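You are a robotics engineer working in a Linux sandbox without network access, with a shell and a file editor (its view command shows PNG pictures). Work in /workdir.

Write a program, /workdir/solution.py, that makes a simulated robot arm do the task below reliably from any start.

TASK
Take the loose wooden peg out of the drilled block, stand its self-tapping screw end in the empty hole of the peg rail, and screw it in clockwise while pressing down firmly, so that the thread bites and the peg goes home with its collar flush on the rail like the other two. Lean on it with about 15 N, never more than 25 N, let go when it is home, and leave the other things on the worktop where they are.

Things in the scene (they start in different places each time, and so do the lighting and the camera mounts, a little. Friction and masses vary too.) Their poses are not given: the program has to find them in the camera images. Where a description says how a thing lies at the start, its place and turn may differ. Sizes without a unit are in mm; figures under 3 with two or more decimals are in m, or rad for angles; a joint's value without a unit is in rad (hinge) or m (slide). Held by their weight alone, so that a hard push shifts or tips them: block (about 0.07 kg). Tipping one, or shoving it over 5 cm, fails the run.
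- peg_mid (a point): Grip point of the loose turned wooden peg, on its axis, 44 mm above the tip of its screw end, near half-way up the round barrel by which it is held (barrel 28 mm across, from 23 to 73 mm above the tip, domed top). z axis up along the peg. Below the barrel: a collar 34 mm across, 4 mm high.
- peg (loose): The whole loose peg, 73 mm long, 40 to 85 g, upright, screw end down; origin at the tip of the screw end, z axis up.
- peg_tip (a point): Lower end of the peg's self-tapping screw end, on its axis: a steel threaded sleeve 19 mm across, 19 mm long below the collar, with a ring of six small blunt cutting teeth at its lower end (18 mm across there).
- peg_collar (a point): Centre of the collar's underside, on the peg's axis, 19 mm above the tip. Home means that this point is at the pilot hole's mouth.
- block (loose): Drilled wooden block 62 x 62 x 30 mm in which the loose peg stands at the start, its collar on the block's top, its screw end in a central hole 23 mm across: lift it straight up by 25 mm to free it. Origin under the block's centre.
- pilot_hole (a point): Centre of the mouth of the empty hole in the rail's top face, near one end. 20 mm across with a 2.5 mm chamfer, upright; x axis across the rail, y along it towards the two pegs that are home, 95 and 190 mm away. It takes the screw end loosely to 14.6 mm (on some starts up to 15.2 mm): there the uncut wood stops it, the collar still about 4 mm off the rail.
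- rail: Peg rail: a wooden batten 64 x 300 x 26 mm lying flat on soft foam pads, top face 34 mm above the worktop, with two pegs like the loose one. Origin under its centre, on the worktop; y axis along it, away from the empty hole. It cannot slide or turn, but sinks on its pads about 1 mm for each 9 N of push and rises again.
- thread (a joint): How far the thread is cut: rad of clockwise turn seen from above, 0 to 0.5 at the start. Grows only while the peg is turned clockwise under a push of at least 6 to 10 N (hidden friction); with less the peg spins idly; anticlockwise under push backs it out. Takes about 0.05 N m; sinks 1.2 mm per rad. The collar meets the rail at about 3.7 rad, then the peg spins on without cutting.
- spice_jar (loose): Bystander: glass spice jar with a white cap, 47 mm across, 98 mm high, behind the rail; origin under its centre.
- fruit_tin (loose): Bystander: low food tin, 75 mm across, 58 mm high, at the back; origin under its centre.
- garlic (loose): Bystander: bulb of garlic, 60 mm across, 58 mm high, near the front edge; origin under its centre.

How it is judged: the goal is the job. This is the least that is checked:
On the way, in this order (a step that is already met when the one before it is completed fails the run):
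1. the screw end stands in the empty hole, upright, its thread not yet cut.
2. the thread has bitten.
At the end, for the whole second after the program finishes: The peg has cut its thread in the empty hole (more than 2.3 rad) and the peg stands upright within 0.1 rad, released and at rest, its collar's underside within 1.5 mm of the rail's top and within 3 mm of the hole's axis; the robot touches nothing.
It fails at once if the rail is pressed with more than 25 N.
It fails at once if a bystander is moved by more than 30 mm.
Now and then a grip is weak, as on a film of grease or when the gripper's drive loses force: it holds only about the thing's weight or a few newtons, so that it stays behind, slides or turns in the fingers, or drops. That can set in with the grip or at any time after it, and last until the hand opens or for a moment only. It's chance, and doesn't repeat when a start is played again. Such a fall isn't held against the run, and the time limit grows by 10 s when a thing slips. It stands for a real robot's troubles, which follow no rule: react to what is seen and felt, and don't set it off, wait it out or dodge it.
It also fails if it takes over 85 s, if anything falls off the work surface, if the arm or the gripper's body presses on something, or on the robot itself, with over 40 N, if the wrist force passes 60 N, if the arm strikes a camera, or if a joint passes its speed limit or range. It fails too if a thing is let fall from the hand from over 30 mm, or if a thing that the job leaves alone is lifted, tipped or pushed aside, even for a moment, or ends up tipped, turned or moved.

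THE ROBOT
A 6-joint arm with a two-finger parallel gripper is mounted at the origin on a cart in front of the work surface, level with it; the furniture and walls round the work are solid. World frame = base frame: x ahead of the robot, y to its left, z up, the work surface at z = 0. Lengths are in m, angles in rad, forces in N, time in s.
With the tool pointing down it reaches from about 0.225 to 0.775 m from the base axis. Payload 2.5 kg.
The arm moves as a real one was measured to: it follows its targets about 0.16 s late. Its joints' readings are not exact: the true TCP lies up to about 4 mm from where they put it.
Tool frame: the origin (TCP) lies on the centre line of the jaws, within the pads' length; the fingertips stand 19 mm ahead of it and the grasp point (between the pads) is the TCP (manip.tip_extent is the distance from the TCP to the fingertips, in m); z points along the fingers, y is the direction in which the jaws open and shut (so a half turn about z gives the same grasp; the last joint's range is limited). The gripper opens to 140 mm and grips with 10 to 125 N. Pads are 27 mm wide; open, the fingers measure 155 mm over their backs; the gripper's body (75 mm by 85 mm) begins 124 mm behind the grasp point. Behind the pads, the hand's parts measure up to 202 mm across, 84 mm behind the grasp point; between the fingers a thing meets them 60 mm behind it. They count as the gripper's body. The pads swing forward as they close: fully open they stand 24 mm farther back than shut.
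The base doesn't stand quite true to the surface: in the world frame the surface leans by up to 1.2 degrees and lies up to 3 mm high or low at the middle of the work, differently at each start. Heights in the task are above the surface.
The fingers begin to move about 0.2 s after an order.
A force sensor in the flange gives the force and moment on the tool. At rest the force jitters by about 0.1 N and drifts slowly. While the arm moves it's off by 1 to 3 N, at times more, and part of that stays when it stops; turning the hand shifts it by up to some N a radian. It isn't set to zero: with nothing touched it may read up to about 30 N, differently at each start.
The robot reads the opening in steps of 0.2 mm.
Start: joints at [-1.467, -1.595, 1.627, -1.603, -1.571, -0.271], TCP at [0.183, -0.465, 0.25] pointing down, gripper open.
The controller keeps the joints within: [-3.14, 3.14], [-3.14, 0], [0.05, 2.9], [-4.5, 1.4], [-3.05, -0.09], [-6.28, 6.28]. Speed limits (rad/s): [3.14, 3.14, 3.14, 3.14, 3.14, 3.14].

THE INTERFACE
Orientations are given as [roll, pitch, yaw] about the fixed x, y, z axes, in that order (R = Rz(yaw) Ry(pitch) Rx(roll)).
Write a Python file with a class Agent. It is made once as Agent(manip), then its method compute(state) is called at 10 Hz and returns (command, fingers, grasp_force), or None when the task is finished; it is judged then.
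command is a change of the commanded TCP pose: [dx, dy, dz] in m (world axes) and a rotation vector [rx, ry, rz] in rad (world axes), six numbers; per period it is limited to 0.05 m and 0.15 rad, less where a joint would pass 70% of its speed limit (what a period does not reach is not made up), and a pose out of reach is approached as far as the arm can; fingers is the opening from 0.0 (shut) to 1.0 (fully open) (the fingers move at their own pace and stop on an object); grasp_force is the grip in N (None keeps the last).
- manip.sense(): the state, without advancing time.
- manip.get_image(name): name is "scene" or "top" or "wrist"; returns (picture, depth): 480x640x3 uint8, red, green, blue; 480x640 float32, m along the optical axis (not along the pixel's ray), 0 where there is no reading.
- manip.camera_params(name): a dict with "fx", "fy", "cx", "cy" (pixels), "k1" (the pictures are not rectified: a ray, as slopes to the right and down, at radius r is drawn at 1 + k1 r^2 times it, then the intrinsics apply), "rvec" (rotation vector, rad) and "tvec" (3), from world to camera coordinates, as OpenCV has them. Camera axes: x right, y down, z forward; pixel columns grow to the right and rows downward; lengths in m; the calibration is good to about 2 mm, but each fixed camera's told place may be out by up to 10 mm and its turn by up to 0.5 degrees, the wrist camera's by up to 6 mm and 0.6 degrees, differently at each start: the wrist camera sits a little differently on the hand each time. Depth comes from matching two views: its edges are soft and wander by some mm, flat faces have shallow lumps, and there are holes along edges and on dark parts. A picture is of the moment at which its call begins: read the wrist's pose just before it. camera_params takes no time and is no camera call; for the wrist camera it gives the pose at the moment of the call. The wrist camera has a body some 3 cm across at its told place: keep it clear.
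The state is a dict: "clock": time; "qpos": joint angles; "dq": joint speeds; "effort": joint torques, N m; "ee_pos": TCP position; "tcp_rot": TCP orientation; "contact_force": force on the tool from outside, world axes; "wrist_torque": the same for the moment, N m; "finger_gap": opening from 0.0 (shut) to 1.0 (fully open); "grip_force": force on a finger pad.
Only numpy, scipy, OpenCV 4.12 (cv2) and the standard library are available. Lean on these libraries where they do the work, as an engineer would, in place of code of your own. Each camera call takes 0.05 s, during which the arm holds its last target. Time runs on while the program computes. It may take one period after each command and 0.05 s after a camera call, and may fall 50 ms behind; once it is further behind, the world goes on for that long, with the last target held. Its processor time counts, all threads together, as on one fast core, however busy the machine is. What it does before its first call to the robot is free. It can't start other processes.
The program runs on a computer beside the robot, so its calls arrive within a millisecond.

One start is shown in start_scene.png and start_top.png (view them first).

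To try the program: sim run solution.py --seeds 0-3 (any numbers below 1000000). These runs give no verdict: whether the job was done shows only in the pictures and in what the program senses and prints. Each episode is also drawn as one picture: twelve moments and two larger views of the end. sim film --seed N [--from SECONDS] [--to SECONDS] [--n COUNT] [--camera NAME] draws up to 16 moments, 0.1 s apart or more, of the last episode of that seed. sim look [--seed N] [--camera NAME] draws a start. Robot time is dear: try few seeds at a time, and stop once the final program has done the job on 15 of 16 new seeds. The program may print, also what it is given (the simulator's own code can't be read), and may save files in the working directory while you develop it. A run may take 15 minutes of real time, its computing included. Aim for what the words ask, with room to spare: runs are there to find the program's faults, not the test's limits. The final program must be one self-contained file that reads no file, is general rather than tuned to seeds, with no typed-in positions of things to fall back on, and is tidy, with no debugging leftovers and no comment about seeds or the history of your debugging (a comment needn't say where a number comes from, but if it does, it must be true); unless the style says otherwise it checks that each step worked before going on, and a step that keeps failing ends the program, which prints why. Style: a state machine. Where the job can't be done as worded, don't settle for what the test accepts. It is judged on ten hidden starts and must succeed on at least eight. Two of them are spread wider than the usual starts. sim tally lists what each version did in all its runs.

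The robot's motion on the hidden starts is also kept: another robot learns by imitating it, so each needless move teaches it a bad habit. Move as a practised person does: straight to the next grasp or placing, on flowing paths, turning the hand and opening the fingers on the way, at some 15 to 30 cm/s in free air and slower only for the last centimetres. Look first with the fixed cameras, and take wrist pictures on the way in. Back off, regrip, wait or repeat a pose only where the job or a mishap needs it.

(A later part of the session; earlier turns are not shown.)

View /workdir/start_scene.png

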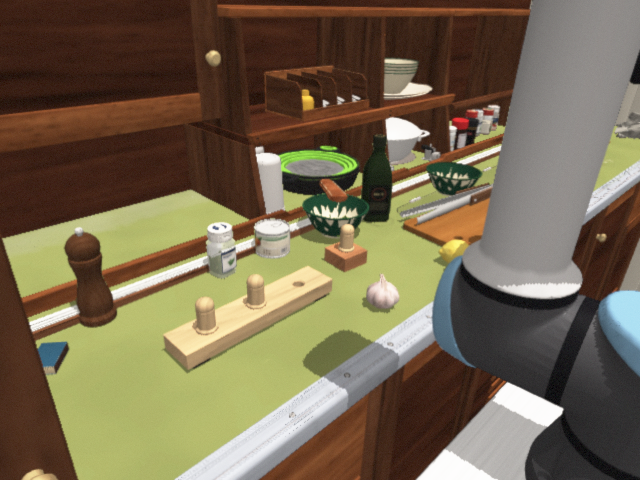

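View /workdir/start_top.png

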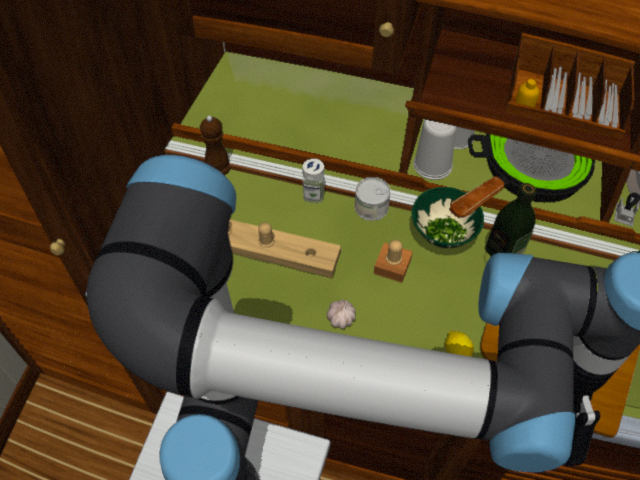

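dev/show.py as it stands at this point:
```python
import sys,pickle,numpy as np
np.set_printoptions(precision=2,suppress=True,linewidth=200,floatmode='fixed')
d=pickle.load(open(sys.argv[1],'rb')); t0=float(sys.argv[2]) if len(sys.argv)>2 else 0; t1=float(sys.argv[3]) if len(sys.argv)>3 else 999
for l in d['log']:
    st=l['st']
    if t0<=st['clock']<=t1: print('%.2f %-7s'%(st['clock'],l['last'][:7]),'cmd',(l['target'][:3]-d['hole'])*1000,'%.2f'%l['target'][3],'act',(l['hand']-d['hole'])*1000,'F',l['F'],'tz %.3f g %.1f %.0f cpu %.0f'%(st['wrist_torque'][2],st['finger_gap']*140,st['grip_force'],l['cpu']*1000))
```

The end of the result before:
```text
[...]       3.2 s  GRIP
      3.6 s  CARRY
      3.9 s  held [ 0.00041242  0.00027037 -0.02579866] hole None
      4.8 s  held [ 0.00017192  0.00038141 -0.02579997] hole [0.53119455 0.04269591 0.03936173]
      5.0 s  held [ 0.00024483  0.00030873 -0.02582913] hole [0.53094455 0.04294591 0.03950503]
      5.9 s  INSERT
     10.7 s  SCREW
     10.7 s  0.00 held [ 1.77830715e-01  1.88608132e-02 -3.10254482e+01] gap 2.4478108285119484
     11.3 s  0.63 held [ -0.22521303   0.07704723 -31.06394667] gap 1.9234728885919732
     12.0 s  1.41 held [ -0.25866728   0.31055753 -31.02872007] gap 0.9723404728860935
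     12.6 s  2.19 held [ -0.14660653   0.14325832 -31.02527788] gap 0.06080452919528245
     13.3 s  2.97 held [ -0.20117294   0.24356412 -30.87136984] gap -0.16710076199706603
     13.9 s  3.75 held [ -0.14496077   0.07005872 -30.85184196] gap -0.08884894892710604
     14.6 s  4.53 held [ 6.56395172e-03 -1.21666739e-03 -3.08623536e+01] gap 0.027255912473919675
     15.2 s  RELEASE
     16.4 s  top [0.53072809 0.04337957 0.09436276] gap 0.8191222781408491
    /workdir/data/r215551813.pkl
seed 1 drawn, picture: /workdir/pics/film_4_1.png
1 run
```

```bash
cd /workdir; python3 dev/show.py data/r215551813.pkl 2.5
```

View /workdir/pics/film_4_1.png

```text
2.61 REACH   cmd [ -27.15 -210.71   60.35] 0.76 act [ -29.64 -213.23   91.47] F [ 0.77  1.59 -1.13] tz 0.005 g 60.0 0 cpu 0
2.71 REACH   cmd [ -27.16 -210.67   46.34] 0.76 act [ -27.72 -211.72   81.78] F [ 1.02 -0.01 -1.16] tz 0.015 g 60.0 0 cpu 0
2.81 REACH   cmd [ -27.17 -210.65   35.82] 0.76 act [ -27.14 -211.13   68.15] F [ 0.53  0.79 -1.25] tz 0.005 g 60.0 0 cpu 0
2.91 REACH   cmd [ -27.17 -210.64   28.79] 0.76 act [ -27.08 -210.87   54.14] F [ 0.29  0.54 -2.96] tz 0.013 g 60.0 0 cpu 0
3.01 REACH   cmd [ -27.17 -210.63   25.24] 0.76 act [ -27.14 -210.73   42.32] F [-0.21  1.15 -2.95] tz 0.004 g 60.0 0 cpu 0
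3.11 REACH   cmd [ -27.17 -210.63   24.79] 0.76 act [ -27.20 -210.66   33.66] F [ 0.91  0.43 -3.28] tz 0.014 g 60.0 0 cpu 0
3.21 GRIP    cmd [ -27.17 -210.63   24.79] 0.76 act [ -27.24 -210.62   28.24] F [ 1.57  0.68 -3.93] tz 0.012 g 60.0 0 cpu 0
3.31 GRIP    cmd [ -27.17 -210.63   24.79] 0.76 act [ -27.25 -210.60   25.87] F [ 0.53  1.32 -2.87] tz 0.008 g 60.0 0 cpu 0
3.41 GRIP    cmd [ -27.17 -210.63   24.79] 0.76 act [ -27.21 -210.61   25.09] F [ 0.73  0.83 -2.19] tz 0.017 g 60.0 0 cpu 0
3.51 GRIP    cmd [ -27.17 -210.63   24.79] 0.76 act [ -27.19 -210.62   24.87] F [ 0.31  1.21 -2.51] tz 0.007 g 37.7 0 cpu 2
3.61 CARRY   cmd [ -27.17 -210.63   27.79] 0.76 act [ -26.97 -210.74   25.14] F [0.03 1.66 2.31] tz 0.003 g 25.5 68 cpu 3
3.71 CARRY   cmd [ -27.17 -210.63   36.79] 0.76 act [ -27.10 -210.68   25.25] F [ 0.45  1.64 -2.86] tz -0.002 g 25.5 69 cpu 0
3.81 CARRY   cmd [ -27.17 -210.63   50.06] 0.76 act [ -27.33 -210.52   27.17] F [ 0.47  1.18 -4.46] tz 0.025 g 26.8 30 cpu 0
3.91 CARRY   cmd [ -27.12 -210.20   60.61] 0.76 act [ -27.32 -210.50   33.50] F [-0.46  1.03 -4.41] tz 0.000 g 26.9 25 cpu 59
4.06 CARRY   cmd [ -26.30 -204.04   69.05] 0.76 act [ -27.10 -210.63   46.95] F [ 1.24  1.48 -3.92] tz 0.008 g 26.9 25 cpu 0
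4.16 CARRY   cmd [ -24.37 -189.55   75.72] 0.76 act [ -27.05 -209.87   55.55] F [ 0.90  0.46 -3.14] tz 0.013 g 26.9 25 cpu 0
4.26 CARRY   cmd [ -21.50 -168.04   79.96] 0.76 act [ -26.40 -205.56   64.17] F [ 0.74 -1.28 -3.20] tz 0.014 g 26.9 25 cpu 0
4.36 CARRY   cmd [ -17.98 -141.66   82.00] 0.76 act [ -24.86 -194.83   71.53] F [ 1.70 -0.61 -1.93] tz -0.002 g 26.9 25 cpu 3
4.46 CARRY   cmd [ -14.41 -114.90   82.34] 0.76 act [ -22.35 -177.26   76.92] F [ 0.41 -0.18 -2.56] tz -0.001 g 26.9 25 cpu 0
4.56 CARRY   cmd [-10.85 -88.18  81.70] 0.76 act [ -19.11 -154.25   80.16] F [ 1.53  0.10 -1.95] tz 0.006 g 26.9 25 cpu 0
4.66 CARRY   cmd [ -7.58 -63.60  80.52] 0.76 act [ -15.62 -128.70   81.58] F [ 2.12 -0.33 -3.56] tz 0.007 g 26.9 25 cpu 0
4.76 CARRY   cmd [ -5.50 -44.58  81.37] 0.76 act [ -12.09 -102.51   81.66] F [ 1.29 -0.31 -3.05] tz 0.021 g 26.9 25 cpu 64
4.91 CARRY   cmd [ -3.57 -28.17  80.58] 0.76 act [ -8.25 -70.70  80.87] F [ 0.30  0.32 -3.95] tz -0.007 g 26.9 25 cpu 0
5.01 CARRY   cmd [ -2.05 -14.80  78.61] 0.76 act [ -6.30 -53.91  80.99] F [ 0.03  0.58 -2.68] tz -0.003 g 26.9 25 cpu 57
5.16 CARRY   cmd [-0.89 -5.00 75.44] 0.76 act [ -3.97 -32.83  80.52] F [ 0.45 -0.43 -2.80] tz 0.032 g 26.9 25 cpu 0
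5.26 CARRY   cmd [-0.30  0.02 70.79] 0.76 act [ -2.66 -21.42  79.20] F [ 0.55  1.80 -4.70] tz 0.013 g 26.9 25 cpu 0
5.36 CARRY   cmd [-0.32  0.17 63.16] 0.76 act [ -1.48 -11.08  76.66] F [ 0.72  0.16 -3.02] tz -0.010 g 26.9 25 cpu 1
5.46 CARRY   cmd [-0.35  0.12 55.28] 0.76 act [-0.69 -4.11 72.63] F [ 0.77  1.16 -2.90] tz 0.005 g 26.9 25 cpu 0
5.56 CARRY   cmd [-0.37  0.09 50.85] 0.76 act [-0.40 -1.14 66.48] F [ 1.99  0.97 -2.53] tz 0.007 g 26.9 25 cpu 0
5.66 CARRY   cmd [-0.39  0.06 50.17] 0.76 act [-0.41 -0.23 59.42] F [ 0.83  1.00 -3.47] tz 0.017 g 26.9 25 cpu 0
5.76 CARRY   cmd [-0.39  0.06 50.17] 0.76 act [-0.49  0.02 53.97] F [ 0.46  1.22 -3.70] tz 0.015 g 26.9 25 cpu 0
5.86 INSERT  cmd [-0.39  0.06 48.95] 0.76 act [-0.51  0.06 51.36] F [-0.14 -0.23 -0.27] tz 0.011 g 26.9 25 cpu 0
5.96 INSERT  cmd [-0.39  0.06 48.22] 0.76 act [-0.45  0.06 50.37] F [-0.61  0.16 -0.01] tz 0.009 g 26.9 25 cpu 2
6.06 INSERT  cmd [-0.39  0.06 47.55] 0.76 act [-0.44  0.07 49.46] F [-0.27 -0.23  0.21] tz 0.014 g 26.9 25 cpu 0
6.16 INSERT  cmd [-0.39  0.06 46.70] 0.76 act [-0.44  0.06 48.61] F [-0.04  0.16 -0.18] tz 0.008 g 26.9 25 cpu 0
6.26 INSERT  cmd [-0.39  0.06 45.95] 0.76 act [-0.44  0.06 47.86] F [-0.68  0.50  0.10] tz 0.004 g 26.9 25 cpu 0
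6.36 INSERT  cmd [-0.39  0.06 45.17] 0.76 act [-0.44  0.07 47.07] F [-0.61  0.43 -0.18] tz 0.001 g 26.9 25 cpu 0
6.46 INSERT  cmd [-0.39  0.06 44.40] 0.76 act [-0.44  0.06 46.30] F [-0.83  0.28 -0.00] tz -0.002 g 26.9 25 cpu 0
6.56 INSERT  cmd [-0.39  0.06 43.64] 0.76 act [-0.44  0.07 45.52] F [-0.03  0.15  0.11] tz 0.021 g 26.9 25 cpu 0
6.66 INSERT  cmd [-0.39  0.06 42.86] 0.76 act [-0.44  0.06 44.74] F [-0.32  0.09 -0.02] tz 0.020 g 26.9 25 cpu 0
6.76 INSERT  cmd [-0.39  0.06 42.12] 0.76 act [-0.44  0.06 43.98] F [-0.18  0.21  0.40] tz 0.007 g 26.9 25 cpu 2
6.86 INSERT  cmd [-0.39  0.06 41.33] 0.76 act [-0.44  0.06 43.21] F [0.02 0.85 0.03] tz 0.026 g 26.9 25 cpu 0
6.96 INSERT  cmd [-0.39  0.06 40.59] 0.76 act [-0.44  0.06 42.45] F [-0.36  0.69  0.28] tz 0.008 g 26.9 25 cpu 0
7.06 INSERT  cmd [-0.39  0.06 39.80] 0.76 act [-0.44  0.07 41.68] F [ 0.16  0.15 -0.06] tz 0.006 g 26.9 25 cpu 0
7.16 INSERT  cmd [-0.39  0.06 39.01] 0.76 act [-0.43  0.06 40.93] F [-0.24  0.34 -0.21] tz -0.001 g 26.9 25 cpu 0
7.26 INSERT  cmd [-0.39  0.06 38.25] 0.76 act [-0.44  0.06 40.15] F [-0.34 -0.19  0.01] tz -0.006 g 26.9 25 cpu 0
7.36 INSERT  cmd [-0.39  0.06 37.52] 0.76 act [-0.43  0.06 39.37] F [-0.81 -0.26  0.53] tz 0.001 g 26.9 25 cpu 0
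7.46 INSERT  cmd [-0.39  0.06 36.78] 0.76 act [-0.43  0.06 38.60] F [-0.31 -0.22  0.62] tz -0.003 g 26.9 25 cpu 0
7.56 INSERT  cmd [-0.39  0.06 35.99] 0.76 act [-0.43  0.06 37.86] F [-0.55 -0.18  0.14] tz 0.018 g 26.9 25 cpu 0
7.66 INSERT  cmd [-0.39  0.06 35.27] 0.76 act [-0.43  0.06 37.12] F [-0.82 -0.24  0.50] tz 0.010 g 26.9 25 cpu 0
7.76 INSERT  cmd [-0.39  0.06 34.52] 0.76 act [-0.44  0.07 36.34] F [-0.02 -0.51  0.57] tz 0.015 g 26.9 25 cpu 0
7.86 INSERT  cmd [-0.39  0.06 33.74] 0.76 act [-0.44  0.07 35.59] F [-0.07 -0.05  0.16] tz 0.019 g 26.9 25 cpu 0
7.96 INSERT  cmd [-0.39  0.06 32.98] 0.76 act [-0.44  0.06 34.85] F [ 0.10 -0.15  0.17] tz 0.007 g 26.9 25 cpu 0
8.06 INSERT  cmd [-0.39  0.06 32.26] 0.76 act [-0.44  0.07 34.08] F [-0.50  0.42  0.60] tz 0.020 g 26.9 25 cpu 0
8.16 INSERT  cmd [-0.39  0.06 31.48] 0.76 act [-0.45  0.06 33.32] F [0.39 0.25 0.26] tz 0.012 g 26.9 25 cpu 2
8.26 INSERT  cmd [-0.39  0.06 30.72] 0.76 act [-0.45  0.06 32.58] F [-0.28 -0.04  0.27] tz 0.024 g 26.9 25 cpu 0
8.36 INSERT  cmd [-0.39  0.06 30.00] 0.76 act [-0.43  0.07 31.83] F [-0.21 -0.31  0.63] tz -0.011 g 26.9 25 cpu 2
8.46 INSERT  cmd [-0.39  0.06 29.49] 0.76 act [-0.35  0.07 31.19] F [-0.91  0.26  3.16] tz 0.001 g 26.9 25 cpu 0
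8.56 INSERT  cmd [-0.39  0.06 28.87] 0.76 act [-0.29  0.10 30.56] F [-0.96  0.35  3.34] tz 0.010 g 26.9 25 cpu 0
8.66 INSERT  cmd [-0.39  0.06 28.25] 0.76 act [-0.29  0.10 29.96] F [-1.14  0.52  3.27] tz -0.009 g 27.1 25 cpu 2
8.76 INSERT  cmd [-0.39  0.06 27.68] 0.76 act [-0.29  0.10 29.35] F [-0.65  0.62  3.53] tz 0.014 g 27.1 25 cpu 0
8.86 INSERT  cmd [-0.39  0.06 27.08] 0.76 act [-0.28  0.10 28.75] F [-1.04  0.33  3.52] tz 0.016 g 27.1 25 cpu 0
8.96 INSERT  cmd [-0.39  0.06 26.47] 0.76 act [-0.29  0.10 28.15] F [-1.22  0.72  3.26] tz 0.009 g 27.1 25 cpu 0
9.06 INSERT  cmd [-0.39  0.06 25.86] 0.76 act [-0.28  0.10 27.56] F [-0.69  0.46  3.16] tz 0.014 g 27.1 25 cpu 0
9.16 INSERT  cmd [-0.39  0.06 25.29] 0.76 act [-0.28  0.09 26.96] F [-0.69  0.31  3.60] tz 0.013 g 27.1 25 cpu 2
9.26 INSERT  cmd [-0.39  0.06 24.71] 0.76 act [-0.28  0.10 26.36] F [-0.66  0.65  3.68] tz -0.011 g 27.1 25 cpu 0
9.36 INSERT  cmd [-0.39  0.06 24.21] 0.76 act [-0.26  0.09 25.79] F [-1.26  0.51  4.70] tz -0.022 g 27.1 25 cpu 0
9.46 INSERT  cmd [-0.40  0.06 23.83] 0.76 act [-0.21  0.10 25.33] F [-1.72  0.81  6.42] tz 0.003 g 27.2 25 cpu 0
9.56 INSERT  cmd [-0.43  0.08 23.61] 0.76 act [-0.16  0.11 24.93] F [-1.94  1.14  9.08] tz 0.015 g 27.2 25 cpu 0
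9.66 INSERT  cmd [-0.49  0.10 23.42] 0.76 act [-0.10  0.13 24.62] F [-2.92  1.05 10.61] tz -0.013 g 27.2 25 cpu 0
9.76 INSERT  cmd [-0.55  0.13 23.27] 0.76 act [-0.08  0.15 24.40] F [-2.89  1.39 11.71] tz 0.003 g 27.2 25 cpu 0
9.86 INSERT  cmd [-0.62  0.16 23.16] 0.76 act [-0.08  0.17 24.23] F [-3.02  1.49 12.34] tz 0.003 g 27.2 25 cpu 0
9.96 INSERT  cmd [-0.69  0.19 23.07] 0.76 act [-0.07  0.18 24.13] F [-3.08  1.28 13.00] tz 0.009 g 27.2 25 cpu 1
10.06 INSERT  cmd [-0.75  0.22 22.98] 0.76 act [-0.10  0.20 24.04] F [-2.92  1.29 13.22] tz 0.002 g 27.2 25 cpu 0
10.16 INSERT  cmd [-0.75  0.22 22.98] 0.76 act [-0.12  0.21 23.97] F [-2.66  0.92 13.57] tz 0.011 g 27.4 25 cpu 0
10.26 INSERT  cmd [-0.75  0.22 22.98] 0.76 act [-0.13  0.23 23.92] F [-2.44  1.26 13.65] tz 0.006 g 27.4 25 cpu 1
10.36 INSERT  cmd [-0.75  0.22 22.98] 0.76 act [-0.14  0.22 23.90] F [-2.64  1.13 13.82] tz -0.007 g 27.4 25 cpu 1
10.46 INSERT  cmd [-0.75  0.22 22.98] 0.76 act [-0.15  0.24 23.90] F [-2.59  1.21 13.81] tz -0.012 g 27.4 25 cpu 0
10.56 INSERT  cmd [-0.75  0.22 22.98] 0.76 act [-0.14  0.22 23.90] F [-2.40  1.03 13.78] tz 0.013 g 27.4 25 cpu 2
10.66 SCREW   cmd [-0.76  0.23 22.82] 0.72 act [-0.14  0.22 23.90] F [-2.50  1.27 14.12] tz 0.005 g 27.4 25 cpu 40
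10.81 SCREW   cmd [-0.77  0.24 22.63] 0.64 act [-0.14  0.22 23.89] F [-2.77  1.19 13.81] tz 0.008 g 27.4 25 cpu 0
10.91 SCREW   cmd [-0.78  0.27 22.46] 0.52 act [-0.12  0.25 23.81] F [-1.88  1.40 14.45] tz 0.046 g 27.4 25 cpu 0
11.01 SCREW   cmd [-0.80  0.29 22.24] 0.39 act [-0.11  0.26 23.68] F [-2.21  0.70 14.19] tz 0.028 g 27.4 25 cpu 0
11.11 SCREW   cmd [-0.81  0.32 22.11] 0.26 act [-0.04  0.28 23.56] F [-1.58  0.66 14.86] tz 0.010 g 27.4 25 cpu 0
11.21 SCREW   cmd [-0.81  0.36 21.97] 0.13 act [ 0.00  0.28 23.41] F [-0.64  0.08 15.11] tz 0.017 g 27.4 25 cpu 0
11.31 SCREW   cmd [-0.82  0.39 21.79] -0.00 act [ 0.05  0.28 23.27] F [-0.16  1.03 14.89] tz 0.029 g 27.4 25 cpu 56
11.46 SCREW   cmd [-0.81  0.42 21.57] -0.13 act [ 0.07  0.25 23.10] F [ 1.11 -1.66 14.24] tz 0.030 g 27.4 25 cpu 0
11.56 SCREW   cmd [-0.81  0.45 21.40] -0.26 act [ 0.10  0.22 22.98] F [ 0.79 -2.43 14.43] tz 0.021 g 27.4 25 cpu 0
11.66 SCREW   cmd [-0.80  0.48 21.22] -0.39 act [ 0.12  0.19 22.81] F [ 0.70 -4.12 14.44] tz 0.038 g 27.4 25 cpu 0
11.76 SCREW   cmd [-0.78  0.51 21.07] -0.52 act [ 0.13  0.15 22.64] F [ 2.00 -4.41 14.89] tz 0.027 g 27.4 25 cpu 0
11.86 SCREW   cmd [-0.77  0.54 20.97] -0.65 act [ 0.13  0.13 22.47] F [ 0.27 -4.84 15.59] tz 0.040 g 27.4 25 cpu 2
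11.96 SCREW   cmd [-0.74  0.56 20.84] -0.78 act [ 0.11  0.09 22.30] F [ 1.57 -6.33 15.63] tz 0.040 g 27.4 25 cpu 37
12.11 SCREW   cmd [-0.72  0.58 20.53] -0.91 act [ 0.09  0.09 22.13] F [ 0.47 -6.61 13.60] tz 0.041 g 27.4 25 cpu 0
12.21 SCREW   cmd [-0.69  0.60 20.53] -1.04 act [ 0.06  0.08 21.98] F [-0.25 -6.93 15.95] tz 0.055 g 27.4 25 cpu 0
12.31 SCREW   cmd [-0.67  0.61 20.34] -1.17 act [ 0.04  0.09 21.77] F [-0.36 -7.83 15.14] tz 0.063 g 27.4 25 cpu 0
12.41 SCREW   cmd [-0.64  0.62 20.30] -1.30 act [ 0.01  0.10 21.65] F [-2.30 -8.64 16.47] tz 0.049 g 27.4 25 cpu 2
12.51 SCREW   cmd [-0.60  0.63 20.31] -1.43 act [ 0.01  0.16 21.49] F [-3.06 -7.80 17.43] tz 0.050 g 27.4 25 cpu 0
12.61 SCREW   cmd [-0.57  0.63 20.09] -1.56 act [ 0.02  0.21 21.39] F [-2.90 -7.92 15.55] tz 0.059 g 27.4 25 cpu 59
12.76 SCREW   cmd [-0.54  0.63 20.04] -1.69 act [-0.00  0.30 21.29] F [-4.63 -8.60 16.23] tz 0.044 g 27.4 24 cpu 0
12.86 SCREW   cmd [-0.51  0.62 19.82] -1.82 act [-0.01  0.36 21.16] F [-4.33 -7.99 14.68] tz 0.056 g 27.4 24 cpu 0
12.96 SCREW   cmd [-0.48  0.61 19.94] -1.95 act [ 0.07  0.43 21.11] F [-4.71 -7.09 17.90] tz 0.112 g 25.8 74 cpu 0
13.06 SCREW   cmd [-0.45  0.60 19.88] -2.08 act [ 0.07  0.43 21.01] F [-7.08 -7.39 17.46] tz 0.158 g 25.8 74 cpu 0
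13.16 SCREW   cmd [-0.42  0.58 19.90] -2.21 act [ 0.03  0.43 20.98] F [-8.77 -7.40 18.25] tz 0.168 g 25.8 74 cpu 0
13.26 SCREW   cmd [-0.40  0.56 19.87] -2.34 act [ 0.00  0.43 20.95] F [-7.93 -6.57 17.67] tz 0.171 g 25.8 74 cpu 46
13.41 SCREW   cmd [-0.38  0.54 19.85] -2.47 act [-0.01  0.43 20.93] F [-10.15  -7.91  17.76] tz 0.185 g 25.8 75 cpu 0
13.51 SCREW   cmd [-0.36  0.51 19.95] -2.60 act [-0.03  0.43 20.91] F [-10.92  -6.95  18.95] tz 0.198 g 25.8 75 cpu 1
13.61 SCREW   cmd [-0.35  0.48 19.96] -2.73 act [-0.04  0.43 20.88] F [-11.23  -7.45  18.60] tz 0.191 g 25.8 75 cpu 0
13.71 SCREW   cmd [-0.34  0.45 20.20] -2.86 act [-0.05  0.41 20.91] F [-12.33  -6.17  17.99] tz 0.192 g 25.8 75 cpu 0
13.81 SCREW   cmd [-0.33  0.42 20.35] -2.99 act [-0.06  0.42 20.94] F [-11.53  -6.61  18.00] tz 0.218 g 25.8 75 cpu 0
13.91 SCREW   cmd [-0.33  0.39 20.43] -3.12 act [-0.07  0.43 21.04] F [-12.05  -5.49  17.38] tz 0.215 g 25.8 75 cpu 58
14.06 SCREW   cmd [-0.33  0.36 20.51] -3.25 act [-0.09  0.45 21.17] F [-12.27  -4.43  16.74] tz 0.177 g 25.8 74 cpu 0
14.16 SCREW   cmd [-0.33  0.33 20.68] -3.38 act [-0.08  0.45 21.24] F [-11.91  -2.92  17.59] tz 0.193 g 25.8 74 cpu 0
14.26 SCREW   cmd [-0.34  0.30 20.76] -3.51 act [-0.10  0.45 21.29] F [-12.83  -3.94  17.12] tz 0.209 g 25.8 74 cpu 0
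14.36 SCREW   cmd [-0.36  0.27 20.71] -3.64 act [-0.08  0.44 21.40] F [-12.69  -2.29  15.36] tz 0.213 g 25.8 74 cpu 0
14.46 SCREW   cmd [-0.37  0.24 20.60] -3.77 act [-0.08  0.44 21.47] F [-11.90  -0.00  13.71] tz 0.184 g 25.8 74 cpu 0
14.56 SCREW   cmd [-0.39  0.22 20.57] -3.90 act [-0.07  0.44 21.47] F [-11.45   0.27  13.85] tz 0.163 g 25.8 74 cpu 49
14.71 SCREW   cmd [-0.39  0.22 20.57] -3.90 act [-0.05  0.44 21.43] F [-10.77   0.53  14.96] tz 0.163 g 25.8 74 cpu 0
14.81 SCREW   cmd [-0.39  0.22 20.57] -3.90 act [-0.04  0.44 21.42] F [-10.43   0.52  14.42] tz 0.175 g 25.8 74 cpu 0
14.91 SCREW   cmd [-0.39  0.22 20.57] -3.90 act [-0.03  0.44 21.41] F [-10.77   1.00  15.29] tz 0.171 g 25.8 74 cpu 2
15.01 SCREW   cmd [-0.39  0.22 20.57] -3.90 act [-0.04  0.45 21.39] F [-10.54   0.41  15.15] tz 0.172 g 25.8 74 cpu 0
15.11 SCREW   cmd [-0.39  0.22 20.57] -3.90 act [-0.04  0.44 21.39] F [-10.49   0.45  14.86] tz 0.170 g 25.8 74 cpu 1
15.21 RELEASE cmd [-0.39  0.22 23.29] -3.90 act [-0.03  0.45 21.40] F [-10.70   0.50  14.89] tz 0.167 g 25.8 74 cpu 0
15.31 RELEASE cmd [-0.39  0.22 23.29] -3.90 act [-0.09  0.45 21.60] F [-9.82  0.72 12.42] tz 0.182 g 25.8 74 cpu 0
15.41 RELEASE cmd [-0.39  0.22 23.29] -3.90 act [-0.15  0.41 22.65] F [-6.98 -0.38  6.01] tz 0.092 g 25.8 74 cpu 0
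15.51 RELEASE cmd [-0.39  0.22 26.30] -3.90 act [-0.33  0.24 23.05] F [-5.81 -1.49  0.69] tz 0.096 g 48.2 0 cpu 2
15.61 RELEASE cmd [-0.39  0.22 35.30] -3.90 act [-0.42  0.22 23.45] F [-5.91 -1.72 -0.00] tz 0.079 g 60.0 0 cpu 2
15.71 RELEASE cmd [-0.39  0.22 50.29] -3.90 act [-0.52  0.23 25.68] F [-6.64 -1.57 -0.79] tz 0.088 g 60.0 0 cpu 0
15.81 RELEASE cmd [-0.39  0.22 67.74] -3.90 act [-0.54  0.24 32.18] F [-5.50 -1.14 -1.45] tz 0.071 g 60.0 0 cpu 0
15.91 RELEASE cmd [-0.39  0.22 81.76] -3.90 act [-0.41  0.22 43.89] F [-5.84 -1.29 -0.70] tz 0.073 g 60.0 0 cpu 0
16.01 RELEASE cmd [-0.39  0.22 92.29] -3.90 act [-0.19  0.18 58.98] F [-5.54 -2.73  0.63] tz 0.085 g 60.0 0 cpu 2
16.11 RELEASE cmd [-0.39  0.22 99.32] -3.90 act [-0.07  0.17 73.60] F [-7.04 -2.84 -0.16] tz 0.082 g 60.0 0 cpu 0
16.21 RELEASE cmd [ -0.39   0.22 102.84] -3.90 act [-0.09  0.17 85.63] F [-6.59 -1.35  0.26] tz 0.078 g 60.0 0 cpu 0
16.31 RELEASE cmd [ -0.39   0.22 103.29] -3.90 act [-0.15  0.18 94.45] F [-5.61 -0.67  0.72] tz 0.069 g 60.0 0 cpu 0
16.41 RELEASE cmd [ -0.39   0.22 103.29] -3.90 act [-0.21  0.20 99.84] F [-5.89 -1.70  0.66] tz 0.079 g 60.0 0 cpu 44
```

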